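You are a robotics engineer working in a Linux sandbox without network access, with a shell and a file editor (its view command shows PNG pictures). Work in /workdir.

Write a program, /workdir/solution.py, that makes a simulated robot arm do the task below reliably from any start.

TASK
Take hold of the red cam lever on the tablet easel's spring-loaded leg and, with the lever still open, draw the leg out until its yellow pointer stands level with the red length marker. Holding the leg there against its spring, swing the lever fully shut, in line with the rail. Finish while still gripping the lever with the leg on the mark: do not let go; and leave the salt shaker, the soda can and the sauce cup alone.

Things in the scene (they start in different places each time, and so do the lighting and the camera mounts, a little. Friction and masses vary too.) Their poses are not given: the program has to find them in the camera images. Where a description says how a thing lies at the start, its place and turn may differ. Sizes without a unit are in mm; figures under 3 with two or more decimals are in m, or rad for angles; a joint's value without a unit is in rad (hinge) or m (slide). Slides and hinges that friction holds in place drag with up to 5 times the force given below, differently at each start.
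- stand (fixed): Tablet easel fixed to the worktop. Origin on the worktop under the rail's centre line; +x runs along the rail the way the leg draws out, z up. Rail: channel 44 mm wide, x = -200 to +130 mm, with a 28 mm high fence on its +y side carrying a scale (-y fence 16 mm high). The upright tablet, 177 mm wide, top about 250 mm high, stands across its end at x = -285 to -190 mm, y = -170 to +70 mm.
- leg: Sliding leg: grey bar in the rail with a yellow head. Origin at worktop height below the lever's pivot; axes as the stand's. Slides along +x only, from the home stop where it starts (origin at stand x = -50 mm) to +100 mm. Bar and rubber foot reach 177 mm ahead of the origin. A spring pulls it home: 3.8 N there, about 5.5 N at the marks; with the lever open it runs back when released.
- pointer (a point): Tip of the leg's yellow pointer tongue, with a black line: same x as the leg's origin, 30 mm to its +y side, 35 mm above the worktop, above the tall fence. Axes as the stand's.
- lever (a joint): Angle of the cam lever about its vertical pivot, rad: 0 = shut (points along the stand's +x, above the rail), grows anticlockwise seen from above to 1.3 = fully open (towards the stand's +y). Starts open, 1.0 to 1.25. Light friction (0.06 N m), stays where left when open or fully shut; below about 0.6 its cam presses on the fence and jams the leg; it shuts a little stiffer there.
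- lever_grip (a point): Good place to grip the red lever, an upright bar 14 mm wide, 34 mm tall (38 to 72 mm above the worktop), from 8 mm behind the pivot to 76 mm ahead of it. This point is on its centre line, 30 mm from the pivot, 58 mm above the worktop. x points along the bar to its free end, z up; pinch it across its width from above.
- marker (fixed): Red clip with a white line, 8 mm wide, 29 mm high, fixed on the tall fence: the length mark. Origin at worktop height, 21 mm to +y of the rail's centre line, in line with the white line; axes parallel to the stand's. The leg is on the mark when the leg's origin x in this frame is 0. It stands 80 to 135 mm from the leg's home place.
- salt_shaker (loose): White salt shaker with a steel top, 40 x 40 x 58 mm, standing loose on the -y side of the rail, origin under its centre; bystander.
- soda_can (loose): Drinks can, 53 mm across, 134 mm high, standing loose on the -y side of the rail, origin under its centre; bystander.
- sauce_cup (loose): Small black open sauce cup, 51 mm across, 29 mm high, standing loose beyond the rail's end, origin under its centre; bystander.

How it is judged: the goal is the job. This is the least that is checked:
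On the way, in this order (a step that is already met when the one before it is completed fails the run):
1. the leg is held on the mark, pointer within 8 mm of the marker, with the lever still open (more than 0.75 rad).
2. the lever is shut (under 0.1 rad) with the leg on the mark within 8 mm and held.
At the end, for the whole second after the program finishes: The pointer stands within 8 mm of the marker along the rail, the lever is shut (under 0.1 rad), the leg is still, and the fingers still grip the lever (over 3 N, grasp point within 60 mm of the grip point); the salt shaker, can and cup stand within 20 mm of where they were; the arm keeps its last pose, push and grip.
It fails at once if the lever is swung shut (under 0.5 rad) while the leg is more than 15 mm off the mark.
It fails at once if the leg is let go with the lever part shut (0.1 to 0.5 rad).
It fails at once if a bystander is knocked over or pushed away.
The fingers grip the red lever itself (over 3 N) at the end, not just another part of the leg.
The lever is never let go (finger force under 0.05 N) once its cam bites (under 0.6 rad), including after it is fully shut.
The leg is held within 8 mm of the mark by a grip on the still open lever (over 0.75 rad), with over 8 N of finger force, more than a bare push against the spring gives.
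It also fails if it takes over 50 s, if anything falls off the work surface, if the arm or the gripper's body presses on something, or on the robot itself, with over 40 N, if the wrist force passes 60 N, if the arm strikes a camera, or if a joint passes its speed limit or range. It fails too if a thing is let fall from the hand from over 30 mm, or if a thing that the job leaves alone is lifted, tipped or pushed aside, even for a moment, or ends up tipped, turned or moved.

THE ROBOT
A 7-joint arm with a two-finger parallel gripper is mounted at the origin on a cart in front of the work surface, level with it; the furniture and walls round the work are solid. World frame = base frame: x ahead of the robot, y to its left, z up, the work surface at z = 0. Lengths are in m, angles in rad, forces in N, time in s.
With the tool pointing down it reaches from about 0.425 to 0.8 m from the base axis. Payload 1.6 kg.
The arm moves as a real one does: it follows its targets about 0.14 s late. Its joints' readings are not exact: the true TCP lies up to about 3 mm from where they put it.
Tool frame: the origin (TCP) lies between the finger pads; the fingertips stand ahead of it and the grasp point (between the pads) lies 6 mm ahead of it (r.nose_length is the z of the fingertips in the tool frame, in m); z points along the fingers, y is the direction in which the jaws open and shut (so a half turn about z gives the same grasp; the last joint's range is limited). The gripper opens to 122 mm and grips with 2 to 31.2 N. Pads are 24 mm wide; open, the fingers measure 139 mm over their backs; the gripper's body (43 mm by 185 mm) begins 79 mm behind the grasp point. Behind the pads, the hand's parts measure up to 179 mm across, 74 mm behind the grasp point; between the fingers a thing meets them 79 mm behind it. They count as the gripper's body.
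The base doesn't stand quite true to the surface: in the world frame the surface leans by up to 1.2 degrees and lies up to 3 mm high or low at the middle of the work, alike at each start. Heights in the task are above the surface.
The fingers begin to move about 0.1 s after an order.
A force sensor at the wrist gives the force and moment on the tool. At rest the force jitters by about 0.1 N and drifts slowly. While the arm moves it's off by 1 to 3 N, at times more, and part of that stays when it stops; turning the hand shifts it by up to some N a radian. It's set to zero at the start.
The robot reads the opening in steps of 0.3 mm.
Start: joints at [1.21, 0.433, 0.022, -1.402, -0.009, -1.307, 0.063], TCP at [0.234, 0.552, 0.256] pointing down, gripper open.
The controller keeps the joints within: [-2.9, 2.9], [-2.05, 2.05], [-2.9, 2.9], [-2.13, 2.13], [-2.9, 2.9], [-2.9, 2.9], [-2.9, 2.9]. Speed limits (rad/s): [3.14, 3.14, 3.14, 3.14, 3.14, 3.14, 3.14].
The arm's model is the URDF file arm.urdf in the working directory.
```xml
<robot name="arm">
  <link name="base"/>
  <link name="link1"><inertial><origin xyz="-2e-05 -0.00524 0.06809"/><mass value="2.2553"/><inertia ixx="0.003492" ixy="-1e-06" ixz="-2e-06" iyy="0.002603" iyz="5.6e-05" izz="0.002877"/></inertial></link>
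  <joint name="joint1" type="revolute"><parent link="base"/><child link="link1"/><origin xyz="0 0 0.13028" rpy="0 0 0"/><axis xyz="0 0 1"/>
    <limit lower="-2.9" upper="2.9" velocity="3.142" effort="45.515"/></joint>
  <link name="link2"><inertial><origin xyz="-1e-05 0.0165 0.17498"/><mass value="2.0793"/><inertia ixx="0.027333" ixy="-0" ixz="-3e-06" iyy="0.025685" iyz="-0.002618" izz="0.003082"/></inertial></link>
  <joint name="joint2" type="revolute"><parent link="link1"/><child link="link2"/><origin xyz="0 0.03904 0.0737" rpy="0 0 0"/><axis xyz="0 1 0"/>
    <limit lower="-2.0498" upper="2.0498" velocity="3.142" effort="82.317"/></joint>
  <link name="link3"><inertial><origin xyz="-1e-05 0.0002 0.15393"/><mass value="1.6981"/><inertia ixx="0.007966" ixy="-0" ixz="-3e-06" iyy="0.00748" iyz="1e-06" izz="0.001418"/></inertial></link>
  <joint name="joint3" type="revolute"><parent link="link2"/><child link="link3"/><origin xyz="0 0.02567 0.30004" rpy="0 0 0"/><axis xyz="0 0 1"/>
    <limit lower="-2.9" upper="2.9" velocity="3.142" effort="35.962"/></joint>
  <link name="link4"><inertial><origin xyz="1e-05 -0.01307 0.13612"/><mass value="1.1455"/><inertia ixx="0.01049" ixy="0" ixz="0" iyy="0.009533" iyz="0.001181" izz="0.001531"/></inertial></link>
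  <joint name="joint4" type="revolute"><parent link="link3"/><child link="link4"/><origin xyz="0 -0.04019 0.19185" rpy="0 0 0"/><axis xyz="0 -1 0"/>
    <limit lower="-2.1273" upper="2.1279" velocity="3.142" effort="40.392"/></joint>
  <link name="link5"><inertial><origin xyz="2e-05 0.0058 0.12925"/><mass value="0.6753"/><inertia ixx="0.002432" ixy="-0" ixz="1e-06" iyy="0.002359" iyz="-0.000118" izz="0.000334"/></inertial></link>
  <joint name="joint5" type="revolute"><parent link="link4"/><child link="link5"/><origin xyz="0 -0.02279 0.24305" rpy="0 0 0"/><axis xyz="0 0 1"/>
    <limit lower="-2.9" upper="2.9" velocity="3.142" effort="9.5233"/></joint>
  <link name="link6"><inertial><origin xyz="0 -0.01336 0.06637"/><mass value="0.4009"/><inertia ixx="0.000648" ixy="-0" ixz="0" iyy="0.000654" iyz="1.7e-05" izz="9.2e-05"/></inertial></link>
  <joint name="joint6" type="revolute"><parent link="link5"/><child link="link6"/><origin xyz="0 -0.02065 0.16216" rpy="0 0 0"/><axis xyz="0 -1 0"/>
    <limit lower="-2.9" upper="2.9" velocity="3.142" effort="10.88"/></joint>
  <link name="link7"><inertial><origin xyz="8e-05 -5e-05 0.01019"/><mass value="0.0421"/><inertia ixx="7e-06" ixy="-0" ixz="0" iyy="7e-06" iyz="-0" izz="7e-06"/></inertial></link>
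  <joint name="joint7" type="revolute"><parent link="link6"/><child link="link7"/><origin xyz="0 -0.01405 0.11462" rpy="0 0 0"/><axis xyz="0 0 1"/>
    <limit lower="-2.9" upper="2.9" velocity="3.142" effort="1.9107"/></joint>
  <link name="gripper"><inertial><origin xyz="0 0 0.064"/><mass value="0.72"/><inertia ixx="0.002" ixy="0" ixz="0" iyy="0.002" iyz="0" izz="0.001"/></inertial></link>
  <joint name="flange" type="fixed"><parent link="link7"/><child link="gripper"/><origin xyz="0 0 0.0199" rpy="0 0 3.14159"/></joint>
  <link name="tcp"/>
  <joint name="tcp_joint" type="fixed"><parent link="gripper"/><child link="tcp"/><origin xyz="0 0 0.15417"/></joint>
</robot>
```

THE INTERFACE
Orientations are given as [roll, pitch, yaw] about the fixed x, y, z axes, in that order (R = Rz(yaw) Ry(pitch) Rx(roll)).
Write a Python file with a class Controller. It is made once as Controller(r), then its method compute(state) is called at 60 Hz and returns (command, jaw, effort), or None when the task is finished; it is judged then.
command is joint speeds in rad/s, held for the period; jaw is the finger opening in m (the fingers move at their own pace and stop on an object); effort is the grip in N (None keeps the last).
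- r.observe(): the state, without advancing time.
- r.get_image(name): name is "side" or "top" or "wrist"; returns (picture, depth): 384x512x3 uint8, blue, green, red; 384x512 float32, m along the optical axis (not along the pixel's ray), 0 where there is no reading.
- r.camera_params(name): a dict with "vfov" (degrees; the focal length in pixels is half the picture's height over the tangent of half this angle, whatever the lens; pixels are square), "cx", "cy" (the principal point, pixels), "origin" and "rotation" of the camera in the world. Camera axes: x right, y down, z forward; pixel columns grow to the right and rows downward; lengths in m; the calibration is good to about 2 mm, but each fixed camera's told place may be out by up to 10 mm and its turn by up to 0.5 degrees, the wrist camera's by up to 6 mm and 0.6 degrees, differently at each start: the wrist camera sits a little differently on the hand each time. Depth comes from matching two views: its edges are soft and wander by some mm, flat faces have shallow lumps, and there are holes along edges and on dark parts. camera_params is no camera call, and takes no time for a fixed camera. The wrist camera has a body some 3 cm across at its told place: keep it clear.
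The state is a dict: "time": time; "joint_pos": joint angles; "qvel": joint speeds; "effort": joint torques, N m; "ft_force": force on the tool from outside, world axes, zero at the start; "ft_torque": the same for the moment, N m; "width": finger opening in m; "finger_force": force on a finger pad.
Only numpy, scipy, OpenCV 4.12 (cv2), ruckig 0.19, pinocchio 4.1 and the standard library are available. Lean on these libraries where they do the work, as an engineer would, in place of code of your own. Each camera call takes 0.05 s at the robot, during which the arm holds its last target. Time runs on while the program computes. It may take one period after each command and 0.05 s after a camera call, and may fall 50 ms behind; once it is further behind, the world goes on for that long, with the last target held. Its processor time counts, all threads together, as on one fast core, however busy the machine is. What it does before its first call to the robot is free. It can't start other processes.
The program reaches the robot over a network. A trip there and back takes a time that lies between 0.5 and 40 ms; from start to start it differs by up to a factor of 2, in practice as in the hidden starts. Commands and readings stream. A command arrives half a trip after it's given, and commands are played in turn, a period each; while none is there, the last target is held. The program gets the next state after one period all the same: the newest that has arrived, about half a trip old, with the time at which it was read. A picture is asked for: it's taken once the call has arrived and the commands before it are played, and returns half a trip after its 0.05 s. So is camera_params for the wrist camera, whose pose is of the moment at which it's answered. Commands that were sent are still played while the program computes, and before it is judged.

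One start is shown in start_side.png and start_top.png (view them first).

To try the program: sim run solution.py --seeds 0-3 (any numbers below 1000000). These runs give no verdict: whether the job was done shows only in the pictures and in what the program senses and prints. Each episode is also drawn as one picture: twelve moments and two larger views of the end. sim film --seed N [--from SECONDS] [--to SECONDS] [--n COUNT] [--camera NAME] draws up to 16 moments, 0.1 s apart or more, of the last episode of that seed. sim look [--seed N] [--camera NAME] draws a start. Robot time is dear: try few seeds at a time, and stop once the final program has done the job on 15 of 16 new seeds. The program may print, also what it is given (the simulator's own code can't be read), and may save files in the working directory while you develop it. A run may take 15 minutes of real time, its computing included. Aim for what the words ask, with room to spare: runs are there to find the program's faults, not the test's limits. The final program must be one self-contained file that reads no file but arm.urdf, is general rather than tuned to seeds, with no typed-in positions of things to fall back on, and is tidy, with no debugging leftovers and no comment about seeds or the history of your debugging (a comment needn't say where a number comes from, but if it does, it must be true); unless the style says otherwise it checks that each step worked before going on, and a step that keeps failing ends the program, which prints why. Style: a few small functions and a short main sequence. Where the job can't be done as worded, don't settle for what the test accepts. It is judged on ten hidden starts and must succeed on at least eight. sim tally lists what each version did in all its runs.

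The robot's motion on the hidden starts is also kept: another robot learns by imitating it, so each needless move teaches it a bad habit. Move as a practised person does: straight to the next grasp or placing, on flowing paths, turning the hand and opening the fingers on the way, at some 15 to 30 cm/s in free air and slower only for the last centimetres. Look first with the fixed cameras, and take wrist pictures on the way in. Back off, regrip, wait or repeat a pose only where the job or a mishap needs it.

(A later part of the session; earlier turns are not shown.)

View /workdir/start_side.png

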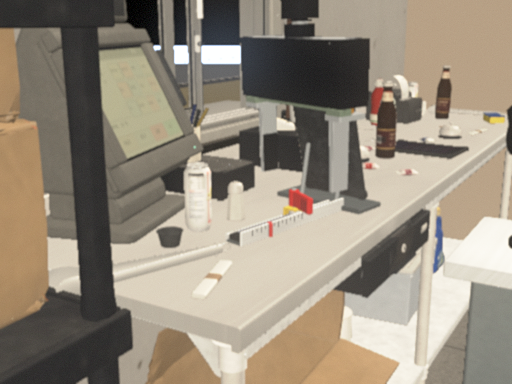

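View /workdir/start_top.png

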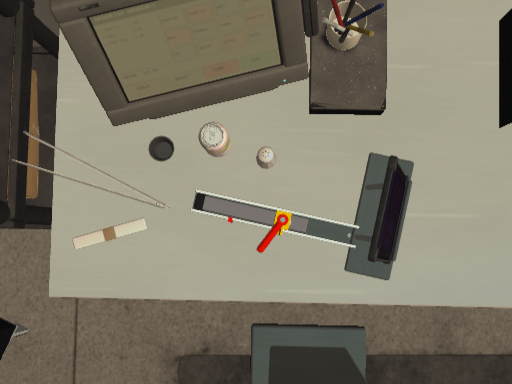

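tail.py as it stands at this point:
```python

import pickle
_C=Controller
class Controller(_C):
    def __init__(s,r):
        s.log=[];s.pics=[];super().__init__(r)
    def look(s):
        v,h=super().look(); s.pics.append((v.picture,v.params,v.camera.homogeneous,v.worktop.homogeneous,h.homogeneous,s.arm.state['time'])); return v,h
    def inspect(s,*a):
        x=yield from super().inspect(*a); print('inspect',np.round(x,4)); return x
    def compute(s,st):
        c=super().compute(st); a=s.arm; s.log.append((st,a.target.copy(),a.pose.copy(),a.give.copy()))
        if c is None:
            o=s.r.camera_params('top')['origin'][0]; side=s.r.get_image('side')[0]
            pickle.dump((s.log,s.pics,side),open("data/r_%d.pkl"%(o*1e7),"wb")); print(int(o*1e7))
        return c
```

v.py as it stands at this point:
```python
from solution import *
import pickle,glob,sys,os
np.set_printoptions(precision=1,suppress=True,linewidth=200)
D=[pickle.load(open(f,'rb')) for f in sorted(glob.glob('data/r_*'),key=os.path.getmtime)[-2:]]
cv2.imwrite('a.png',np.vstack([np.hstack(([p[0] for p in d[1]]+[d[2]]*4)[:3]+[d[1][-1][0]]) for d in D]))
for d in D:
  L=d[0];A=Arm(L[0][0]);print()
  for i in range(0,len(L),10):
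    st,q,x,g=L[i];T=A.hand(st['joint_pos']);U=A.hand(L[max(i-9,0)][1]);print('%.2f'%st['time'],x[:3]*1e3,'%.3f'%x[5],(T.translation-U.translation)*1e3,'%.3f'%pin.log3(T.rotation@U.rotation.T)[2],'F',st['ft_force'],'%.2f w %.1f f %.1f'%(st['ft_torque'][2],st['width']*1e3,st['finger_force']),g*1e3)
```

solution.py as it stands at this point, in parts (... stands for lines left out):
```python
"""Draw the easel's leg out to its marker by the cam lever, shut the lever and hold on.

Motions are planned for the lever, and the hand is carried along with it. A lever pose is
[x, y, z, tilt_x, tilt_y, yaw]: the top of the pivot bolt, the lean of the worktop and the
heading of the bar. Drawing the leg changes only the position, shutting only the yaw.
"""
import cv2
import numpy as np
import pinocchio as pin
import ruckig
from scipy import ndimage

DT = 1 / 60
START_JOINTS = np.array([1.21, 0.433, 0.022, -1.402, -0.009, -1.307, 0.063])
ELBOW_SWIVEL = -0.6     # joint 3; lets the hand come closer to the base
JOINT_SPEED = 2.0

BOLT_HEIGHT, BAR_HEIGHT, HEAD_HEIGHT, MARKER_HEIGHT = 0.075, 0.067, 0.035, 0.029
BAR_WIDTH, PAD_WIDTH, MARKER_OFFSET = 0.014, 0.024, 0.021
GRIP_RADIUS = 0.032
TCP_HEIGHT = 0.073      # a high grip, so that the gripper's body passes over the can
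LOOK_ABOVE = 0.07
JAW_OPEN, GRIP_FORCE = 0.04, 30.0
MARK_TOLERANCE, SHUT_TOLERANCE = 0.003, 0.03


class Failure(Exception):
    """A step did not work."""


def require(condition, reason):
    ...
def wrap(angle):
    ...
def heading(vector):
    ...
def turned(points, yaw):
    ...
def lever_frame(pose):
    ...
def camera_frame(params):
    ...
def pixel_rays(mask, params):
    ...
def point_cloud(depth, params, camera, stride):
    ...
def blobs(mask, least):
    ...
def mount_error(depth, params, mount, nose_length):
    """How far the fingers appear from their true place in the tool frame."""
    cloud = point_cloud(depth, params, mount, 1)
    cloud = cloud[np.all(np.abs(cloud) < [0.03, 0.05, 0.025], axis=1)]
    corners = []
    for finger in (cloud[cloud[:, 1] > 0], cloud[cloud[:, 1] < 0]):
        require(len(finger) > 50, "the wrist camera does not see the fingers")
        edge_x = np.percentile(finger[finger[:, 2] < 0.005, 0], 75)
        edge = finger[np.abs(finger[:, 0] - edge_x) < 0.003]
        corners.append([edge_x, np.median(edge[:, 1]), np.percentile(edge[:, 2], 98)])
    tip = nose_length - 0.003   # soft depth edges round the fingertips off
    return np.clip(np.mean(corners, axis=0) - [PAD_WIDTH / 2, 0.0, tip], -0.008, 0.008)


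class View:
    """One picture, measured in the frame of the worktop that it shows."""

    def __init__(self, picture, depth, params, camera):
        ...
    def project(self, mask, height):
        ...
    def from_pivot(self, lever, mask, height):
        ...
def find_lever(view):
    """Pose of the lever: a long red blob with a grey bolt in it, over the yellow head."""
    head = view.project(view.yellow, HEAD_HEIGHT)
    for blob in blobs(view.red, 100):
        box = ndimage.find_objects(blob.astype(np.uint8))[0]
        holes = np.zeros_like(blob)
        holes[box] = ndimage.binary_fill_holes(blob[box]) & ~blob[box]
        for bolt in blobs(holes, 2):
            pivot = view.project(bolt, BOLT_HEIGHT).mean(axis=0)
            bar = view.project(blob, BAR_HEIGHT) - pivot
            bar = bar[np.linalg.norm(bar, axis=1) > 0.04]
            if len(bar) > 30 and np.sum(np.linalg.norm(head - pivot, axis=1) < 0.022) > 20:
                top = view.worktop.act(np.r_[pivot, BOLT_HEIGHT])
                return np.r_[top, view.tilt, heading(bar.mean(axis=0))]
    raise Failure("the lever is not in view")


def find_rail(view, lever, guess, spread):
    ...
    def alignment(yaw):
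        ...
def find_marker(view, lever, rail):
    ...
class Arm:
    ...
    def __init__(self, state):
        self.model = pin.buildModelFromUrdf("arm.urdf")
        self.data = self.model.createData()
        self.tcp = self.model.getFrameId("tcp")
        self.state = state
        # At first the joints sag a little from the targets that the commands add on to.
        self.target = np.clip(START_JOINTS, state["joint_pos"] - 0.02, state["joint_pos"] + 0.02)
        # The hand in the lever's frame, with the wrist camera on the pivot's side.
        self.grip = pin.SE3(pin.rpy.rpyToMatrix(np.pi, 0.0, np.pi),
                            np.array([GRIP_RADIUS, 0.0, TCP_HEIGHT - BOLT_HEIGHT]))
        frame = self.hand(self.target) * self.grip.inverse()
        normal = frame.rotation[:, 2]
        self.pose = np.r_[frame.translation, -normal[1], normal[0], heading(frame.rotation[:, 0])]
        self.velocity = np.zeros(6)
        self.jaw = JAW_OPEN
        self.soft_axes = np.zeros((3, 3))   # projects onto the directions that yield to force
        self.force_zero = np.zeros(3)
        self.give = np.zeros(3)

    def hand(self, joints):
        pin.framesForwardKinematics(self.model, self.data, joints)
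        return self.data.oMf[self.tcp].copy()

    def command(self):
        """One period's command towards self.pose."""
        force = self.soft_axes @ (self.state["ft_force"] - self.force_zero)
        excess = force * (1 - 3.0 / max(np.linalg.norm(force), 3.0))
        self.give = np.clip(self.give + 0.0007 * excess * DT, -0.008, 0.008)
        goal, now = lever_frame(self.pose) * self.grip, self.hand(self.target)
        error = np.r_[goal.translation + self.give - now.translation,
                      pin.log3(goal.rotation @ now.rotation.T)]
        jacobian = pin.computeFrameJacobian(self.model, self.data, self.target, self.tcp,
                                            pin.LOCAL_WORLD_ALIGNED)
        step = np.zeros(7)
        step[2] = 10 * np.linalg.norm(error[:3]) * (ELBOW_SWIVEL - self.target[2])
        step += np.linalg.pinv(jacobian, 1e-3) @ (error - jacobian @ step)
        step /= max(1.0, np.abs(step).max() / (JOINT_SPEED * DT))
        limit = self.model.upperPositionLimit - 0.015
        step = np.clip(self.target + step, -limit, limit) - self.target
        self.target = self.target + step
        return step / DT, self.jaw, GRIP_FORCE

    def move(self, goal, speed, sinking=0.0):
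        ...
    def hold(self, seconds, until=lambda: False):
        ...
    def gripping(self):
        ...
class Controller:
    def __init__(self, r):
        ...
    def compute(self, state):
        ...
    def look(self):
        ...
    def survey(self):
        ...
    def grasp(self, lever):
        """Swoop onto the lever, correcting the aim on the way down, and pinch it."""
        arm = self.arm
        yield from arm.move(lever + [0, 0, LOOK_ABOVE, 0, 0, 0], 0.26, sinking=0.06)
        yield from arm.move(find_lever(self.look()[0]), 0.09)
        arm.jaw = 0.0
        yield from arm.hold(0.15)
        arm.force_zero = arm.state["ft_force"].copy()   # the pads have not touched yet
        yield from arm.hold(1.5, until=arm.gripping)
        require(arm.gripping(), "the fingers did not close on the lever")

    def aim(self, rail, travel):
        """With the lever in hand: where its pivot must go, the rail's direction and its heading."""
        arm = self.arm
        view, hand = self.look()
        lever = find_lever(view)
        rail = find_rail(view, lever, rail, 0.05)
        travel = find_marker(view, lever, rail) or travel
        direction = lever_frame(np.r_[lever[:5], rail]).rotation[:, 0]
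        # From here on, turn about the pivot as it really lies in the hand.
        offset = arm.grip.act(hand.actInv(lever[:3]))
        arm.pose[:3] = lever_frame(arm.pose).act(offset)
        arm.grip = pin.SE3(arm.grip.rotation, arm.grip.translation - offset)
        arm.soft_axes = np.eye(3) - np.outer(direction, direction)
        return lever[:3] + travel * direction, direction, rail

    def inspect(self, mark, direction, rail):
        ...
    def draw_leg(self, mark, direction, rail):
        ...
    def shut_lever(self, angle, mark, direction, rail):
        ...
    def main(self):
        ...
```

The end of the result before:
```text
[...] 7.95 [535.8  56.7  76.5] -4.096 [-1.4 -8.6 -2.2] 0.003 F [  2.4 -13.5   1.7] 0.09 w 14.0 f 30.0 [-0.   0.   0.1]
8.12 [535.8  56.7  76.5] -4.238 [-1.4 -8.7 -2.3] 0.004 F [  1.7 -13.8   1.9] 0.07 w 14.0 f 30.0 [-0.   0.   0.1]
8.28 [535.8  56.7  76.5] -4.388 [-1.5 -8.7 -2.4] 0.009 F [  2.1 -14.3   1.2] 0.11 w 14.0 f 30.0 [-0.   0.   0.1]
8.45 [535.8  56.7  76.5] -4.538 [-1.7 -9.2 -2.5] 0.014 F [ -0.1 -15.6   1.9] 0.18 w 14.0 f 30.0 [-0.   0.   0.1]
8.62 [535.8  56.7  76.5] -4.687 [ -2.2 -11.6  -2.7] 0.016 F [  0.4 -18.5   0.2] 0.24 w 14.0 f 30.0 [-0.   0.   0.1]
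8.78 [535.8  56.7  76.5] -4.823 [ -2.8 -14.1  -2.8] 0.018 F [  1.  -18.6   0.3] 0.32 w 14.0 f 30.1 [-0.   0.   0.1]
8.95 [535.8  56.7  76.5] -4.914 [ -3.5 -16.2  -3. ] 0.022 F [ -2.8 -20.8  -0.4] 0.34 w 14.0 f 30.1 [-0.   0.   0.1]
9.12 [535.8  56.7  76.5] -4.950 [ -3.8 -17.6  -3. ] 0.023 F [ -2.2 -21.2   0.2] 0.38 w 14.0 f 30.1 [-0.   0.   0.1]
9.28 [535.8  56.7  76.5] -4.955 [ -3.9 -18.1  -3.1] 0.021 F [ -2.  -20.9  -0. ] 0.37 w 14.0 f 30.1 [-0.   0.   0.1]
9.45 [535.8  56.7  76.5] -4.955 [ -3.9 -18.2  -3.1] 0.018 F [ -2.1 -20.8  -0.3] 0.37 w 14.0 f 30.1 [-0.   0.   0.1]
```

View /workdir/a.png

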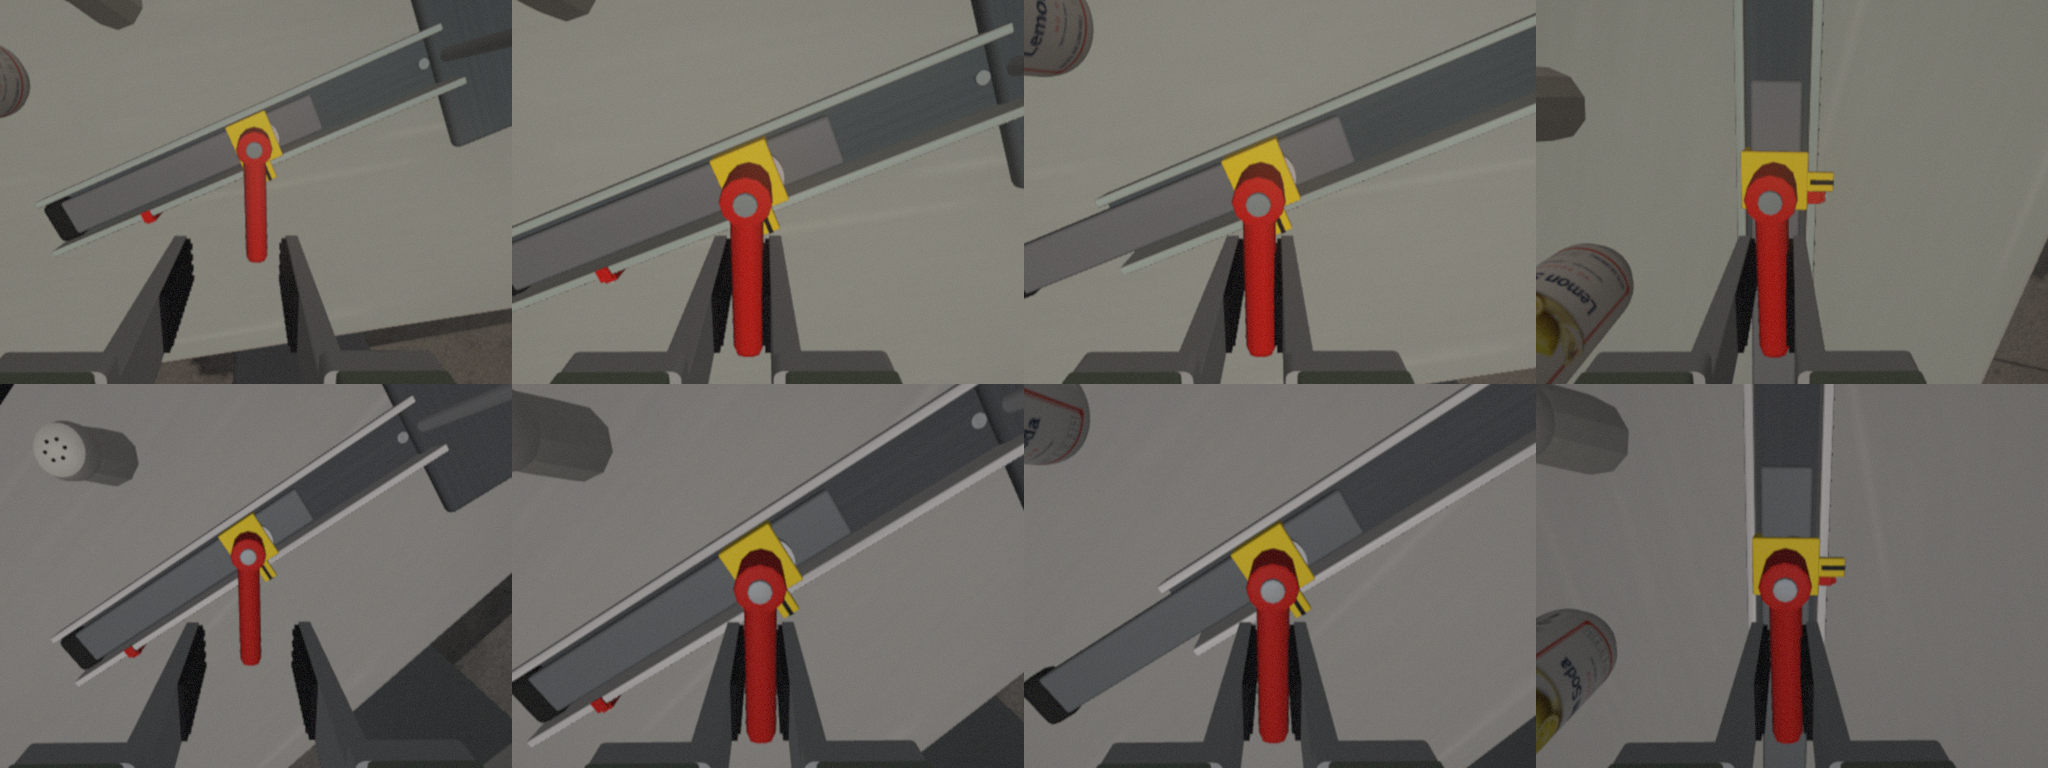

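```bash
cd /workdir; python3 - <<'E'
s=open('solution.py').read()
s=s.replace('''import cv2
''','''from collections import deque

import cv2
''',1)
s=s.replace('''        self.soft_axes = np.zeros((3, 3))   # projects onto the directions that yield to force
        self.force_zero = np.zeros(3)
        self.give = np.zeros(3)
''','''        self.rail_direction = None          # set once the lever is in hand
        self.force_zero = np.zeros(3)
        self.give, self.push = np.zeros(3), 0.0
        self.recent = deque(maxlen=round(ARM_LAG / DT))
''')
s=s.replace('''    def command(self):
        """One period's command towards self.pose."""
        force = self.soft_axes @ (self.state["ft_force"] - self.force_zero)
''','''    def load_offset(self):
        """Shift of the target that makes the springy arm firm along the rail and yielding across it."""
        direction = self.rail_direction
        if direction is None:
            return np.zeros(3)
        self.recent.append(self.pose[:3].copy())
        pivot = (self.hand(self.state["joint_pos"]) * self.grip.inverse()).translation
        behind = (self.recent[0] - pivot) @ direction
        self.push = np.clip(self.push + PUSH_GAIN * behind * DT, -0.01, MAX_PUSH)
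        force = self.state["ft_force"] - self.force_zero
        force = force - (force @ direction) * direction
''')
s=s.replace('''-0.008, 0.008)
        goal, now''','''-0.008, 0.008)
        return self.give + self.push * direction

    def command(self):
        """One period's command towards self.pose."""
        goal, now''')
s=s.replace("goal.translation + self.give -","goal.translation + self.load_offset() -")
s=s.replace("arm.soft_axes = np.eye(3) - np.outer(direction, direction)","arm.rail_direction = direction")
s=s.replace("JOINT_SPEED = 2.0\n","JOINT_SPEED = 2.0\nARM_LAG = 0.17\nPUSH_GAIN, MAX_PUSH = 4.0, 0.045\n")
open('solution.py','w').write(s)
E
sed -i 's/a.give.copy()/np.r_[a.give,a.push,0 if a.rail_direction is None else (a.recent[0]-(a.hand(st["joint_pos"])*a.grip.inverse()).translation)@a.rail_direction]/' tail.py
sed -i 's/range(0,len(L),10)/range(250,len(L),10)/; s/x\[:3\]\*1e3,//' v.py
cat solution.py tail.py | sed 's/\[0.9\] \* 3/[0.9 if self.rail_direction is None else 0.25] * 3/' > dev.py; sim run dev.py --seeds 0-1; python3 v.py
```

```text
seed 0: ran (12.69 s)
  peaks (forces smoothed over 0.04 s; joint_speed as a share of its limit): {'wrist_N': 14.4, 'joint_speed': 0.23}
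  printed:
    inspect [1.0000e-04 1.0068e+00]
    inspect [-0.0004  0.0267]
    Done: leg +0.4 mm from the mark, lever at 0.027 rad, grip 30 N
    4570556
seed 1: ran (12.8 s)
  peaks (forces smoothed over 0.04 s; joint_speed as a share of its limit): {'wrist_N': 15.66, 'joint_speed': 0.22}
  printed:
    inspect [-6.0000e-04  1.1755e+00]
    inspect [0.0012 0.02  ]
    Done: leg -1.2 mm from the mark, lever at 0.020 rad, grip 30 N
    4519007
seed 0 drawn, picture: /workdir/pics/film_13_0.png
seed 1 drawn, picture: /workdir/pics/film_13_1.png
2 run

4.28 -3.939 [-0.1 -0.   0.3] 0.001 F [ 3.3 -7.1  1.5] -0.07 w 40.1 f 0.0 [0. 0. 0. 0. 0.]
4.45 -3.938 [-0.  -0.2  0.6] 0.000 F [ 3.4 -6.8  1.3] -0.07 w 40.1 f 0.0 [0. 0. 0. 0. 0.]
4.62 -3.938 [ 0.2 -0.1  0.3] 0.001 F [ 3.2 -7.3  1.7] -0.08 w 30.7 f 0.0 [0. 0. 0. 0. 0.]
4.84 -3.938 [-0.4 -0.7  0.2] -0.002 F [ 2.6 -7.5  2.5] -0.09 w 14.0 f 30.0 [0.  0.  0.  0.3 0.8]
5.01 -3.938 [-0.6 -1.4  0.2] -0.002 F [ 2.5 -7.7  2.6] -0.10 w 14.0 f 30.0 [0.  0.  0.  0.9 1.2]
5.17 -3.938 [-2.  -7.6 -0.1] -0.002 F [  1.2 -13.5   2.8] -0.07 w 14.0 f 30.0 [0.  0.  0.  3.3 6.9]
5.34 -3.938 [-2.  -7.8 -0.5] -0.002 F [  1.6 -12.6   5.5] -0.10 w 14.0 f 30.0 [-0.   0.   0.1  7.7  4.3]
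5.51 -3.938 [-1.9 -8.2 -0.9] -0.002 F [  1.4 -13.7   4.6] -0.09 w 14.0 f 30.0 [-0.   0.   0.1  9.   0.6]
5.67 -3.938 [-1.8 -8.4 -1.2] -0.003 F [  2.8 -13.    3.9] -0.07 w 14.0 f 30.0 [-0.   0.   0.1  8.9 -0.3]
5.84 -3.938 [-1.7 -9.  -1.5] -0.003 F [  3.1 -14.2   1.6] -0.07 w 14.0 f 30.0 [-0.   0.   0.1  8.9  0.4]
6.01 -3.938 [ -1.8 -10.1  -1.8] -0.003 F [  2.9 -13.    1.7] -0.07 w 14.0 f 30.0 [-0.   0.   0.1  9.5  1.4]
6.17 -3.938 [ -1.9 -11.1  -2.1] -0.003 F [  2.6 -13.6   1.2] -0.07 w 14.0 f 30.0 [-0.   0.   0.1 10.7  1.7]
6.34 -3.938 [ -1.8 -11.1  -2.1] -0.003 F [  3.1 -13.4   0.1] -0.08 w 14.0 f 30.0 [-0.   0.   0.1 11.4  0.5]
6.51 -3.938 [ -1.8 -10.9  -2.1] -0.003 F [  2.8 -13.6   0.1] -0.08 w 14.0 f 30.0 [-0.   0.   0.1 11.4 -0.3]
6.72 -3.942 [ -1.8 -10.8  -2.1] -0.003 F [  3.3 -13.5   0.2] -0.07 w 14.0 f 30.0 [-0.   0.   0.1 11.2 -0.3]
6.89 -3.973 [ -1.7 -10.2  -2.2] 0.002 F [  2.8 -13.9   2.3] 0.02 w 14.0 f 30.0 [-0.   0.   0.1 10.9 -0.8]
7.06 -4.014 [-1.5 -8.9 -2.2] 0.008 F [  2.4 -13.3   2.2] 0.07 w 14.0 f 30.0 [-0.   0.   0.1  9.7 -2. ]
7.22 -4.056 [-1.3 -7.8 -2.2] 0.012 F [  2.7 -12.5   2.1] 0.10 w 14.0 f 30.0 [-0.   0.   0.1  8.4 -1.9]
7.39 -4.098 [-1.3 -7.3 -2.2] 0.013 F [  2.3 -12.6   2.9] 0.11 w 14.0 f 30.0 [-0.   0.   0.1  7.3 -1.1]
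7.56 -4.139 [-1.3 -7.3 -2.2] 0.013 F [  2.7 -12.6   1.9] 0.10 w 14.0 f 30.0 [-0.   0.   0.1  7.  -0.1]
7.72 -4.181 [-1.3 -7.3 -2.2] 0.013 F [  1.8 -12.7   1.7] 0.11 w 14.0 f 30.0 [-0.   0.   0.1  7.   0.2]
7.89 -4.223 [-1.3 -7.4 -2.3] 0.014 F [  2.4 -12.9   2.4] 0.10 w 14.0 f 30.0 [-0.   0.   0.1  7.1  0.2]
8.06 -4.264 [-1.4 -7.5 -2.3] 0.014 F [  2.  -13.2   1.7] 0.11 w 14.0 f 30.0 [-0.   0.   0.1  7.3  0.2]
8.22 -4.306 [-1.4 -7.7 -2.3] 0.014 F [  1.4 -13.5   2.5] 0.10 w 14.0 f 30.0 [-0.   0.   0.1  7.4  0.3]
8.39 -4.348 [-1.5 -7.8 -2.4] 0.014 F [  1.3 -14.1   2.4] 0.12 w 14.0 f 30.0 [-0.   0.   0.1  7.6  0.3]
8.56 -4.389 [-1.6 -8.2 -2.4] 0.015 F [  1.3 -14.6   1.8] 0.15 w 14.0 f 30.0 [-0.   0.   0.1  7.8  0.5]
8.72 -4.431 [-1.8 -9.1 -2.5] 0.015 F [  1.6 -15.    1.9] 0.17 w 14.0 f 30.0 [-0.   0.   0.1  8.4  1.2]
8.89 -4.473 [ -2.  -10.4  -2.5] 0.015 F [  0.5 -16.4   1.3] 0.18 w 14.0 f 30.0 [-0.   0.   0.1  9.5  1.9]
9.06 -4.514 [ -2.4 -12.1  -2.6] 0.014 F [ -0.4 -17.3   1.2] 0.21 w 14.0 f 30.0 [-0.   0.   0.1 11.   2.6]
9.22 -4.556 [ -2.9 -14.3  -2.7] 0.014 F [ -0.5 -18.7  -0. ] 0.22 w 14.0 f 30.0 [-0.   0.   0.1 12.9  3.3]
9.39 -4.598 [ -3.4 -16.9  -2.8] 0.013 F [ -1.2 -19.9   0.8] 0.26 w 14.0 f 30.0 [-0.   0.   0.1 15.4  3.9]
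9.56 -4.639 [ -4.  -19.7  -2.9] 0.011 F [ -1.1 -21.6  -0.2] 0.27 w 14.0 f 30.0 [-0.   0.   0.1 18.2  4.3]
9.72 -4.681 [ -4.  -20.   -2.9] 0.011 F [ -1.5 -21.4  -0.7] 0.27 w 14.0 f 30.0 [-0.   0.   0.1 20.2  1.8]
9.89 -4.723 [ -4.1 -20.4  -3. ] 0.012 F [ -2.1 -21.7  -0.3] 0.30 w 14.0 f 30.0 [-0.   0.   0.1 20.8  0.4]
10.06 -4.764 [ -4.1 -20.6  -3. ] 0.012 F [ -1.4 -21.   -0.3] 0.31 w 14.0 f 30.0 [-0.   0.   0.1 20.9  0.2]
10.22 -4.806 [ -4.3 -21.2  -3.1] 0.013 F [ -2.6 -21.8  -0.3] 0.36 w 14.0 f 30.1 [-0.   0.   0.1 21.1  0.6]
10.39 -4.848 [ -4.6 -22.1  -3.1] 0.013 F [ -2.2 -22.7  -1.1] 0.38 w 14.0 f 30.1 [-0.   0.   0.1 21.8  1.3]
10.56 -4.889 [ -4.7 -23.   -3.2] 0.012 F [ -2.3 -23.3  -0.6] 0.37 w 14.0 f 30.1 [-0.   0.   0.1 22.9  1.5]
10.72 -4.930 [ -4.7 -23.1  -3.2] 0.012 F [ -2.4 -23.4  -0.5] 0.38 w 14.0 f 30.1 [-0.   0.   0.1 23.6  0.6]
10.89 -4.953 [ -4.6 -22.2  -3.2] 0.015 F [ -2.4 -22.9  -0.2] 0.38 w 14.0 f 30.1 [-0.   0.   0.1 23.3 -1. ]
11.06 -4.955 [ -4.6 -21.6  -3.2] 0.018 F [ -2.5 -22.5  -0.5] 0.38 w 14.0 f 30.1 [-0.   0.   0.1 22.5 -1.2]
11.22 -4.955 [ -4.4 -20.8  -3.2] 0.017 F [ -2.6 -22.5  -0.6] 0.40 w 14.0 f 30.1 [-0.   0.   0.1 21.7 -1.2]

4.29 -3.291 [ 0.2 -0.   0.3] 0.001 F [-3.6  0.3  1.6] -0.03 w 26.4 f 0.0 [0. 0. 0. 0. 0.]
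4.53 -3.291 [ 0.1 -0.5  0.2] -0.001 F [-3.7 -0.7  1.9] -0.04 w 14.0 f 30.0 [0.  0.  0.  0.2 0.6]
4.69 -3.291 [ 0.3 -1.4  0.2] -0.002 F [-3.7 -0.4  2.3] -0.04 w 14.0 f 30.0 [0.  0.  0.  0.7 1.2]
4.86 -3.291 [ 1.9 -8.2 -0.1] -0.002 F [-2.1 -6.6  4.2] -0.03 w 14.0 f 30.1 [-0.  -0.   0.   3.4  7.6]
5.03 -3.291 [  2.5 -10.   -0.6] -0.005 F [-3.6 -6.2  9.4] -0.03 w 14.0 f 30.1 [-0.1 -0.   0.4  8.5  6.4]
5.19 -3.291 [  2.9 -10.4  -1.3] -0.009 F [-2.7 -6.   8.5] -0.08 w 14.0 f 30.1 [-0.1 -0.   0.9 11.3  2.2]
5.36 -3.291 [ 2.9 -9.9 -2. ] -0.009 F [-2.4 -6.8  5.8] -0.09 w 14.0 f 30.1 [-0.1 -0.1  1.1 11.5 -0.9]
5.53 -3.291 [ 3.  -9.6 -2.4] -0.009 F [-1.7 -5.6  5.8] -0.11 w 14.0 f 30.1 [-0.1 -0.1  1.2 10.7 -1.1]
5.69 -3.291 [ 2.9 -8.8 -2.6] -0.009 F [-2.4 -5.4  4.6] -0.10 w 14.0 f 30.1 [-0.1 -0.1  1.3 10.  -1.1]
5.86 -3.291 [ 2.7 -8.1 -2.7] -0.009 F [-2.  -5.3  4.4] -0.10 w 14.0 f 30.1 [-0.1 -0.1  1.3  9.2 -1.1]
6.09 -3.292 [ 2.5 -7.4 -2.7] -0.009 F [-2.1 -5.3  4.4] -0.10 w 14.0 f 30.1 [-0.1 -0.1  1.3  8.5 -1.1]
6.26 -3.311 [ 2.3 -6.7 -2.7] -0.008 F [-2.2 -5.1  4.1] -0.09 w 14.0 f 30.1 [-0.1 -0.1  1.4  7.7 -1.1]
6.42 -3.351 [ 2.1 -6.4 -2.7] 0.005 F [-0.5 -4.3 -0.3] -0.00 w 14.0 f 30.0 [-0.1 -0.1  1.4  7.  -1. ]
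6.59 -3.393 [ 1.8 -5.8 -2.6] 0.010 F [ 1.3 -4.3 -5.7] 0.02 w 14.0 f 30.0 [ 0.  -0.   1.   6.3 -1.2]
6.76 -3.435 [ 1.3 -5.3 -2.3] 0.012 F [ 1.6 -3.4 -2.9] 0.04 w 14.0 f 30.0 [ 0.3  0.1  0.7  5.5 -1.1]
6.92 -3.476 [ 1.1 -5.3 -2. ] 0.012 F [ 0.3 -3.  -2.3] 0.04 w 14.0 f 30.0 [ 0.5  0.1  0.4  5.  -0.4]
7.09 -3.518 [ 0.9 -5.5 -1.8] 0.012 F [ 0.3 -3.2 -1.6] 0.06 w 14.0 f 30.0 [0.6 0.1 0.3 5.1 0.3]
7.26 -3.560 [ 0.9 -5.7 -1.8] 0.012 F [-0.  -3.6 -1.4] 0.06 w 14.0 f 30.0 [0.7 0.1 0.3 5.3 0.4]
7.42 -3.601 [ 0.9 -6.  -1.7] 0.012 F [-0.2 -3.5 -1.1] 0.06 w 14.0 f 30.0 [0.7 0.2 0.2 5.6 0.4]
7.59 -3.643 [ 0.9 -6.2 -1.8] 0.012 F [-0.3 -3.5 -1.4] 0.05 w 14.0 f 30.0 [0.7 0.2 0.2 5.8 0.4]
7.76 -3.685 [ 0.9 -6.5 -1.8] 0.011 F [ 0.1 -4.4 -0.4] 0.06 w 14.0 f 30.0 [0.7 0.2 0.2 6.1 0.4]
7.92 -3.726 [ 0.9 -6.8 -1.8] 0.011 F [-0.3 -4.  -0.9] 0.06 w 14.0 f 30.0 [0.8 0.2 0.2 6.4 0.4]
8.09 -3.768 [ 1.  -7.1 -1.8] 0.011 F [-0.3 -3.5 -1.2] 0.06 w 14.0 f 30.0 [0.8 0.2 0.1 6.7 0.5]
8.26 -3.810 [ 1.  -7.2 -1.8] 0.011 F [-0.5 -3.7 -1.3] 0.06 w 14.0 f 30.0 [0.8 0.2 0.1 7.  0.3]
8.43 -3.851 [ 0.9 -7.3 -1.8] 0.011 F [-0.3 -3.5 -1. ] 0.07 w 14.0 f 30.0 [0.9 0.2 0.1 7.1 0.1]
8.59 -3.893 [ 0.9 -7.4 -1.8] 0.012 F [-0.6 -3.1 -1.2] 0.09 w 14.0 f 30.0 [0.9 0.2 0.  7.2 0.1]
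8.76 -3.935 [ 1.  -7.7 -1.8] 0.014 F [-0.  -3.5 -1. ] 0.11 w 14.0 f 30.0 [ 0.9  0.2 -0.   7.3  0.3]
8.93 -3.976 [ 1.1 -8.5 -1.8] 0.014 F [-0.8 -3.9 -1.9] 0.14 w 14.0 f 30.0 [ 0.9  0.2 -0.   7.7  1. ]
9.09 -4.018 [ 1.4 -9.7 -1.8] 0.015 F [ 0.  -4.8 -2.4] 0.16 w 14.0 f 30.0 [ 1.   0.2 -0.1  8.7  1.7]
9.26 -4.060 [  1.8 -11.3  -1.7] 0.015 F [ 0.6 -5.2 -2.1] 0.19 w 14.0 f 30.0 [ 1.1  0.3 -0.3 10.1  2.4]
9.43 -4.101 [  2.2 -13.4  -1.7] 0.015 F [ 0.9 -6.5 -3.6] 0.21 w 14.0 f 30.0 [ 1.2  0.3 -0.5 11.9  3.1]
9.59 -4.143 [  2.7 -15.9  -1.5] 0.014 F [ 1.5 -7.8 -3.6] 0.24 w 14.0 f 30.0 [ 1.4  0.3 -0.7 14.2  3.8]
9.76 -4.185 [  3.2 -18.7  -1.3] 0.014 F [ 2.1 -9.7 -3.7] 0.27 w 14.0 f 30.0 [ 1.6  0.4 -1.  16.9  4.3]
9.93 -4.226 [  3.2 -19.2  -1.1] 0.011 F [ 1.4 -9.  -3.3] 0.24 w 14.0 f 30.0 [ 1.7  0.4 -1.3 19.3  2.1]
10.09 -4.268 [  3.2 -19.6  -0.9] 0.012 F [ 2.  -9.1 -2.4] 0.26 w 14.0 f 30.0 [ 1.9  0.5 -1.5 19.9  0.2]
10.26 -4.310 [  3.1 -19.8  -0.8] 0.013 F [ 1.8 -9.3 -1.5] 0.28 w 14.0 f 30.0 [ 2.   0.5 -1.6 19.9 -0.1]
10.43 -4.351 [  2.9 -19.8  -0.7] 0.014 F [ 1.1 -8.9 -1.3] 0.30 w 14.0 f 30.0 [ 2.   0.5 -1.7 19.8 -0.1]
10.59 -4.393 [  3.  -20.4  -0.6] 0.014 F [ 1.8 -9.2 -2.1] 0.31 w 14.0 f 30.0 [ 2.1  0.5 -1.8 20.   0.6]
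10.76 -4.435 [  3.1 -21.3  -0.6] 0.015 F [ 1.3 -9.5 -2.5] 0.35 w 14.0 f 30.1 [ 2.2  0.6 -1.9 20.7  1.3]
10.93 -4.469 [  3.3 -22.7  -0.5] 0.015 F [  2.3 -10.5  -2.2] 0.36 w 14.0 f 30.1 [ 2.3  0.6 -2.  21.8  1.9]
11.09 -4.477 [  3.1 -22.9  -0.4] 0.017 F [  1.7 -10.6  -1.9] 0.33 w 14.0 f 30.1 [ 2.4  0.6 -2.1 22.7  1. ]
11.26 -4.477 [  3.2 -22.9  -0.4] 0.012 F [  1.8 -10.2  -1.5] 0.33 w 14.0 f 30.1 [ 2.5  0.6 -2.2 23.1  0.2]
```

```bash
cd /workdir; python3 - <<'E'
s=open('solution.py').read()
def rep(a,b):
    global s
    assert s.count(a)==1,a
    s=s.replace(a,b)
rep("ARM_LAG = 0.17\nPUSH_GAIN, MAX_PUSH = 4.0, 0.045\n",'''ARM_LAG = 0.17          # from a command to its effect in the readings
PUSH_GAIN, MAX_PUSH = 4.0, 0.035                    # position feedback along the rail
GIVE_FORCE, GIVE_GAIN, MAX_GIVE = 3.0, 7e-4, 0.008  # yielding to force across the rail
''')
rep("MARK_TOLERANCE, SHUT_TOLERANCE = 0.003, 0.03\n",'''CAM_PUSH = 0.011        # leans against the cam, which rolls the leg homewards as it bites
CAM_BITE = (0.32, 0.6)  # lever angles over which the bite builds up
OVERTURN = 0.045        # takes up the twist of wrist and pads, to seat the lever on its stop
MARK_TOLERANCE, SHUT_TOLERANCE = 0.003, 0.035
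''')
rep('''        self.rail_direction = None          # set once the lever is in hand
''','''        self.rail = None    # the rail's heading and direction, once the lever is in hand
''')
rep('''        direction = self.rail_direction
        if direction is None:
            return np.zeros(3)
''','''        if self.rail is None:
            return np.zeros(3)
        rail, direction = self.rail
''')
rep('''        excess = force * (1 - 3.0 / max(np.linalg.norm(force), 3.0))
        self.give = np.clip(self.give + 0.0007 * excess * DT, -0.008, 0.008)
        return self.give + self.push * direction
''','''        excess = force * (1 - GIVE_FORCE / max(np.linalg.norm(force), GIVE_FORCE))
        self.give = np.clip(self.give + GIVE_GAIN * excess * DT, -MAX_GIVE, MAX_GIVE)
        cam = np.interp(wrap(self.pose[5] - rail), CAM_BITE, (CAM_PUSH, 0.0))
        return self.give + (self.push + cam) * direction
''')
rep("arm.rail_direction = direction","arm.rail = rail, direction")
rep("[0.9] * 3","[0.9 if self.rail is None else 0.7] * 3")
rep('''            bar = bar[np.linalg.norm(bar, axis=1) > 0.04]
            if len(bar) > 30 and np.sum(np.linalg.norm(head - pivot, axis=1) < 0.022) > 20:
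''','''            reach = np.linalg.norm(bar, axis=1)
            on_head = np.sum(np.linalg.norm(head - pivot, axis=1) < 0.022) > 20
            if on_head and abs(reach.max() - BAR_LENGTH) < 0.012:
''')
rep("heading(bar.mean(axis=0))","heading(bar[reach > 0.04].mean(axis=0))")
rep("BAR_WIDTH, PAD_WIDTH, MARKER_OFFSET = 0.014,","BAR_LENGTH, BAR_WIDTH, PAD_WIDTH, MARKER_OFFSET = 0.076, 0.014,")
a=s.index("        yield from arm.move(lever + [0, 0, LOOK"); b=s.index("    def aim(")
s=s[:a]+'''        for _ in range(2):
            yield from arm.move(lever + [0, 0, LOOK_ABOVE, 0, 0, 0], 0.26, sinking=0.06)
            lever = find_lever(self.look()[0])
            yield from arm.move(lever, 0.09)
            arm.jaw = 0.0
            yield from arm.hold(0.15)
            arm.force_zero = arm.state["ft_force"].copy()   # the pads have not touched yet
            yield from arm.hold(1.5, until=arm.gripping)
            if arm.gripping():
                return
            arm.jaw = JAW_OPEN
            yield from arm.hold(0.4)
        raise Failure("the fingers did not close on the lever")

'''+s[b:]
open('solution.py','w').write(s)
E
sed -i 's/a.rail_direction is None/a.rail is None/; s/@a.rail_direction/@a.rail[1]/' tail.py
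cat > s.py <<'E'
from solution import *
import pickle,glob,sys,os
n=int(sys.argv[1]);F=sorted(glob.glob('data/r_*'),key=os.path.getmtime)[-n:];I=[]
for f in F:
    L,P,side=pickle.load(open(f,'rb'));A=Arm(L[0][0]);t=np.array([l[0]['time'] for l in L]);g=np.array([l[3] for l in L])*1e3
    sw=t>=P[2][5];gr=t>=P[1][5];q=np.array([l[0]['joint_pos'] for l in L]);ff=np.array([l[0]['finger_force'] for l in L])
    h=np.linalg.inv(P[-1][3])@P[-1][4]
    print(f,'pics',len(P),'swing err %.1f..%.1f push %.1f give %.1f q4 %.2f q7 %.2f minF %.0f tcp h %.1f r %.3f'%(g[sw,4].min(),g[sw,4].max(),g[:,3].max(),abs(g[:,:3]).max(),abs(q[:,3]).max(),abs(q[:,6]).max(),ff[gr].min(),h[2,3]*1e3,np.hypot(*P[1][4][:2,3])))
    I.append(P[-1][0])
I+=[I[0]*0]*(-n%4)
cv2.imwrite('a.png',np.vstack([np.hstack(I[i:i+4]) for i in range(0,len(I),4)]))
E
cat solution.py tail.py > dev.py; sim run dev.py --seeds 2-5; python3 s.py 4
```

View /workdir/a.png

```text
seed 2: ran (10.05 s)
  peaks (forces smoothed over 0.04 s; joint_speed as a share of its limit): {'wrist_N': 15.61, 'joint_speed': 0.23}
  printed:
    inspect [0.    1.061]
    inspect [-0.0019  0.0085]
    Done: leg +1.9 mm from the mark, lever at 0.008 rad, grip 30 N
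    4416107
seed 3: ran (10.08 s)
  peaks (forces smoothed over 0.04 s; joint_speed as a share of its limit): {'wrist_N': 21.54, 'joint_speed': 0.25}
  printed:
    inspect [-6.0000e-04  1.0021e+00]
    inspect [-0.0013  0.0157]
    Done: leg +1.3 mm from the mark, lever at 0.016 rad, grip 30 N
    4564077
seed 4: ran (10.27 s)
  peaks (forces smoothed over 0.04 s; joint_speed as a share of its limit): {'wrist_N': 19.8, 'joint_speed': 0.27}
  printed:
    inspect [2.0000e-04 1.1775e+00]
    inspect [-0.0032 -0.0002]
    Done: leg +3.2 mm from the mark, lever at -0.000 rad, grip 30 N
    4546161
seed 5: ran (10.02 s)
  peaks (forces smoothed over 0.04 s; joint_speed as a share of its limit): {'wrist_N': 16.59, 'joint_speed': 0.29}
  printed:
    inspect [-0.      1.1193]
    inspect [-0.0007  0.0082]
    Done: leg +0.7 mm from the mark, lever at 0.008 rad, grip 30 N
    4291939
seed 2 drawn, picture: /workdir/pics/film_17_2.png
seed 3 drawn, picture: /workdir/pics/film_17_3.png
seed 4 drawn, picture: /workdir/pics/film_17_4.png
seed 5 drawn, picture: /workdir/pics/film_17_5.png
4 run
data/r_4564077.pkl pics 4 swing err -2.2..6.1 push 15.5 give 3.4 q4 2.00 q7 1.11 minF 30 tcp h 73.1 r 0.435
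data/r_4291939.pkl pics 4 swing err -1.6..4.7 push 13.0 give 0.8 q4 2.00 q7 1.29 minF 30 tcp h 73.2 r 0.425
data/r_4546161.pkl pics 4 swing err -4.4..8.0 push 26.1 give 0.3 q4 1.88 q7 1.49 minF 30 tcp h 72.8 r 0.498
data/r_4416107.pkl pics 4 swing err -3.0..5.4 push 22.8 give 1.5 q4 1.85 q7 1.60 minF 30 tcp h 73.1 r 0.480
```

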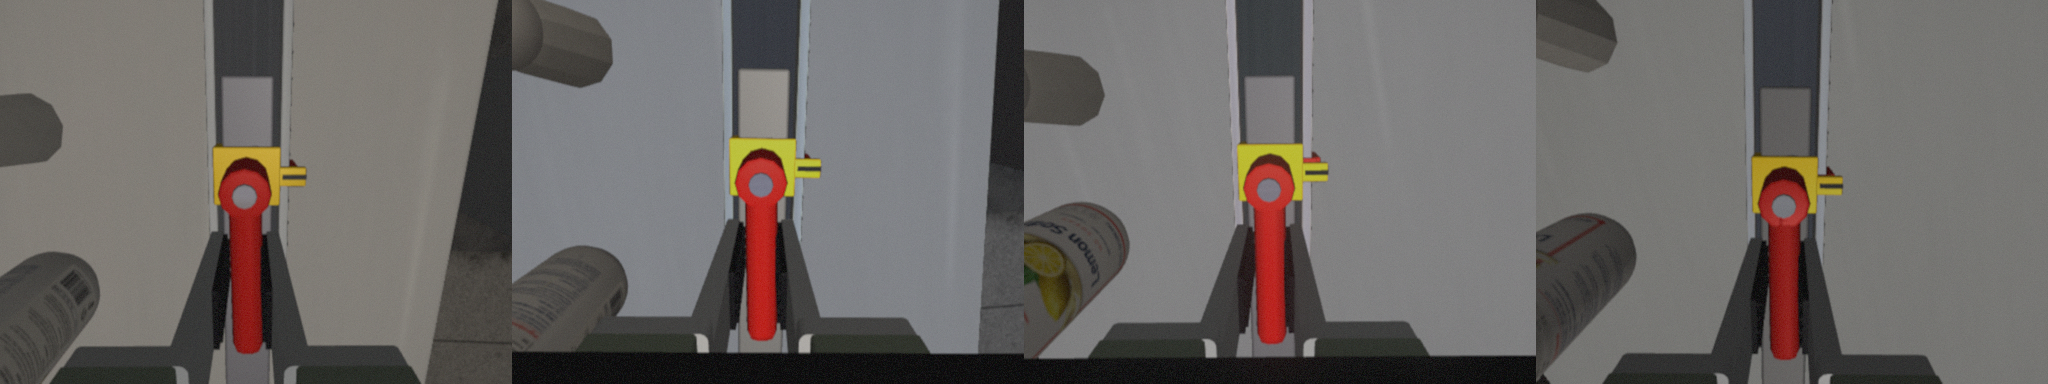

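```bash
cd /workdir; cat > w.py <<'E'
from solution import *
import pickle,glob,sys,os
np.set_printoptions(precision=1,suppress=True,linewidth=200)
for f in sorted(glob.glob('data/r_*'),key=os.path.getmtime)[-int(sys.argv[1]):]:
  L,P,_=pickle.load(open(f,'rb'));print(f)
  F0=[l[0]['ft_force'] for l in L if l[0]['time']<P[1][5]-.2][-1]
  for l in [l for l in L if l[0]['time']>P[2][5]][::7]:
    st,q,x,g=l;print('%.2f ang %.2f'%(st['time'],x[5]-L[-1][2][5]-OVERTURN),st['ft_force']-F0,'%.2f'%st['ft_torque'][2],g[3:]*1e3)
E
python3 w.py 4
```

```text
data/r_4564077.pkl
6.39 ang 0.97 [-0.2 -5.3  3. ] -0.01 [ 8.5 -1. ]
6.51 ang 0.96 [-0.1 -5.3  3.3] -0.01 [ 8. -1.]
6.62 ang 0.94 [-0.1 -4.9  2.3] -0.01 [ 7.6 -1. ]
6.74 ang 0.90 [ 1.6 -5.4 -2.2] 0.07 [ 7.1 -0.9]
6.86 ang 0.83 [ 4.  -4.7 -7.2] 0.13 [ 6.6 -1.5]
6.97 ang 0.75 [ 4.4 -4.5 -6.2] 0.15 [ 5.9 -1.5]
7.09 ang 0.66 [ 4.1 -4.3 -3.8] 0.16 [ 5.2 -1.4]
7.21 ang 0.58 [ 2.7 -4.2 -3.3] 0.16 [ 4.8 -0.5]
7.33 ang 0.50 [ 2.1 -5.4 -2.6] 0.16 [4.7 0.1]
7.44 ang 0.42 [ 2.8 -7.5 -4.9] 0.22 [4.9 0.7]
7.56 ang 0.34 [  4.  -10.8  -7.1] 0.28 [5.3 1.1]
7.67 ang 0.26 [  3.6 -13.7  -7.9] 0.34 [5.9 1.3]
7.79 ang 0.17 [  4.1 -15.3 -10.1] 0.43 [6.6 2.1]
7.91 ang 0.09 [  4.3 -15.5 -10.3] 0.49 [8.  3.4]
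8.03 ang 0.02 [  3.9 -17.2  -8.9] 0.53 [9.9 4.7]
8.14 ang -0.02 [  4.  -19.6  -8.9] 0.53 [12.4  5.8]
8.26 ang -0.04 [  2.2 -17.2  -6.3] 0.45 [14.9  3.8]
8.38 ang -0.04 [  2.4 -17.   -3.7] 0.44 [15.5  0. ]
8.49 ang -0.04 [  2.  -16.   -3.5] 0.42 [15.  -1.8]
8.61 ang -0.04 [  2.1 -15.5  -3.5] 0.44 [14.  -2.2]
data/r_4291939.pkl
6.16 ang 1.08 [ 0.4 -5.6  2.2] -0.28 [ 8.6 -0.5]
6.28 ang 1.08 [ 0.3 -5.6  2. ] -0.28 [ 8.4 -0.5]
6.39 ang 1.06 [ 0.2 -5.4  2.5] -0.20 [ 8.1 -0.5]
6.51 ang 1.01 [ 0.8 -5.9  2. ] -0.14 [ 7.9 -0.5]
6.62 ang 0.94 [ 0.8 -4.8  2.3] -0.11 [ 7.7 -0.4]
6.74 ang 0.86 [-0.7 -6.4  2.9] -0.10 [ 7.5 -0.4]
6.86 ang 0.78 [ 0.4 -4.6  1.4] -0.11 [ 7.3 -0.4]
6.97 ang 0.70 [-0.1 -5.3  2. ] -0.09 [ 7.1 -0.4]
7.09 ang 0.62 [-1.  -5.9  2.8] -0.10 [ 7.  -0.3]
7.21 ang 0.54 [-1.1 -5.1  3. ] -0.09 [ 6.8 -0.3]
7.33 ang 0.45 [-0.3 -6.4  2.7] -0.06 [ 6.7 -0.3]
7.44 ang 0.37 [ 0.1 -9.1  1.1] -0.01 [ 6.6 -0.1]
7.56 ang 0.29 [ -0.1 -10.8  -0.1] 0.01 [ 6.6 -0.1]
7.67 ang 0.21 [  0.1 -12.7  -3.3] 0.06 [ 6.5 -0.2]
7.79 ang 0.13 [  0.8 -13.8  -3.4] 0.15 [6.6 0.7]
7.91 ang 0.05 [  2.1 -15.4  -4.9] 0.19 [7.3 2.1]
8.03 ang -0.00 [  1.4 -15.1  -5.7] 0.24 [8.7 3.4]
8.14 ang -0.03 [  1.3 -17.5  -6.2] 0.26 [10.5  4.4]
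8.26 ang -0.04 [  1.  -15.7  -4.5] 0.18 [12.4  2.9]
8.38 ang -0.04 [  0.1 -16.1  -3.7] 0.15 [13.   0.1]
8.49 ang -0.04 [ -0.2 -15.   -3. ] 0.15 [12.6 -1.4]
8.61 ang -0.04 [ -0.1 -14.8  -2.8] 0.15 [11.9 -1.6]
data/r_4546161.pkl
6.33 ang 1.14 [-0.9 -6.2  1.4] -0.03 [11.9 -0.3]
6.44 ang 1.14 [-0.9 -6.2  1.6] -0.02 [11.8 -0.3]
6.56 ang 1.12 [-0.9 -6.2  2.1] -0.02 [11.6 -0.4]
6.67 ang 1.07 [-0.9 -6.4  2.1] -0.00 [11.4 -0.5]
6.79 ang 1.00 [-1.4 -5.7  1.2] 0.01 [11.1 -0.5]
6.91 ang 0.92 [-0.2 -5.1  2.3] 0.01 [10.9 -0.4]
7.03 ang 0.84 [-0.6 -5.5  2.5] 0.00 [10.7 -0.4]
7.14 ang 0.76 [-0.3 -5.9  1.8] 0.02 [10.6 -0.3]
7.26 ang 0.68 [-0.8 -5.2  2.5] 0.02 [10.4 -0.3]
7.38 ang 0.59 [-0.8 -6.1  1.7] 0.03 [10.3 -0.2]
7.49 ang 0.51 [-0.7 -5.6  2.7] 0.04 [10.2 -0.1]
7.61 ang 0.43 [-0.1 -6.6  2.2] 0.10 [10.2 -0. ]
7.72 ang 0.35 [ 0.  -9.2  1.4] 0.13 [10.4  0.9]
7.84 ang 0.27 [ -0.5 -11.8   0.2] 0.17 [11.2  2.2]
7.96 ang 0.19 [ -1.2 -12.4  -1.3] 0.22 [12.6  3.6]
8.07 ang 0.11 [ -0.9 -15.6  -3.4] 0.28 [14.7  5.1]
8.19 ang 0.03 [ -0.9 -17.7  -4.6] 0.32 [17.4  6.5]
8.31 ang -0.02 [ -0.5 -18.4  -3.7] 0.39 [20.7  7.6]
8.43 ang -0.04 [ -2.8 -18.7  -4. ] 0.28 [24.4  7.2]
8.54 ang -0.04 [ -2.6 -17.1  -2.5] 0.33 [26.   1.1]
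8.66 ang -0.04 [ -0.9 -16.7  -1.9] 0.31 [25.5 -2.6]
8.78 ang -0.04 [ -1.  -15.6  -0.8] 0.31 [23.7 -4.3]
data/r_4416107.pkl
6.28 ang 1.03 [-3.3 -5.5  2.7] -0.03 [17.3 -0.5]
6.39 ang 1.02 [-3.3 -5.5  2.7] -0.04 [17.1 -0.5]
6.51 ang 1.00 [-3.3 -5.6  2.9] -0.01 [16.8 -0.6]
6.62 ang 0.95 [-3.4 -6.2  3.9] -0.01 [16.3 -1.7]
6.74 ang 0.88 [-2.  -5.3  3.3] 0.02 [15.4 -2. ]
6.86 ang 0.80 [-2.1 -4.8  3.9] 0.04 [14.5 -1.9]
6.97 ang 0.72 [-3.  -5.1  2.9] 0.04 [13.6 -1.7]
7.09 ang 0.64 [-2.5 -4.5  2.9] 0.06 [13.  -0.9]
7.21 ang 0.56 [-2.1 -4.2  3. ] 0.08 [12.8 -0.2]
7.33 ang 0.48 [-3.2 -4.5  2.4] 0.07 [12.8  0.1]
7.44 ang 0.40 [-2.7 -6.9  2.4] 0.13 [12.9  0.4]
7.56 ang 0.31 [-2.5 -8.6  2.1] 0.17 [13.3  1.5]
7.67 ang 0.23 [ -3.3 -11.1   2. ] 0.19 [14.2  2.2]
7.79 ang 0.15 [ -5.  -11.    1.5] 0.24 [15.2  1.9]
7.91 ang 0.07 [ -5.6 -13.1   1.1] 0.28 [16.4  3.2]
8.03 ang 0.01 [ -5.2 -13.4   0.3] 0.33 [18.3  4.5]
8.14 ang -0.03 [ -5.1 -13.8  -0.7] 0.30 [20.6  5.2]
8.26 ang -0.04 [ -5.  -13.2  -0.1] 0.31 [22.5  2.5]
8.38 ang -0.04 [ -5.3 -12.9   1.1] 0.31 [22.7 -0.7]
8.49 ang -0.04 [ -4.4 -12.9   1.7] 0.30 [21.9 -2.6]
8.61 ang -0.04 [ -4.7 -12.4   2.1] 0.31 [20.5 -3. ]
```

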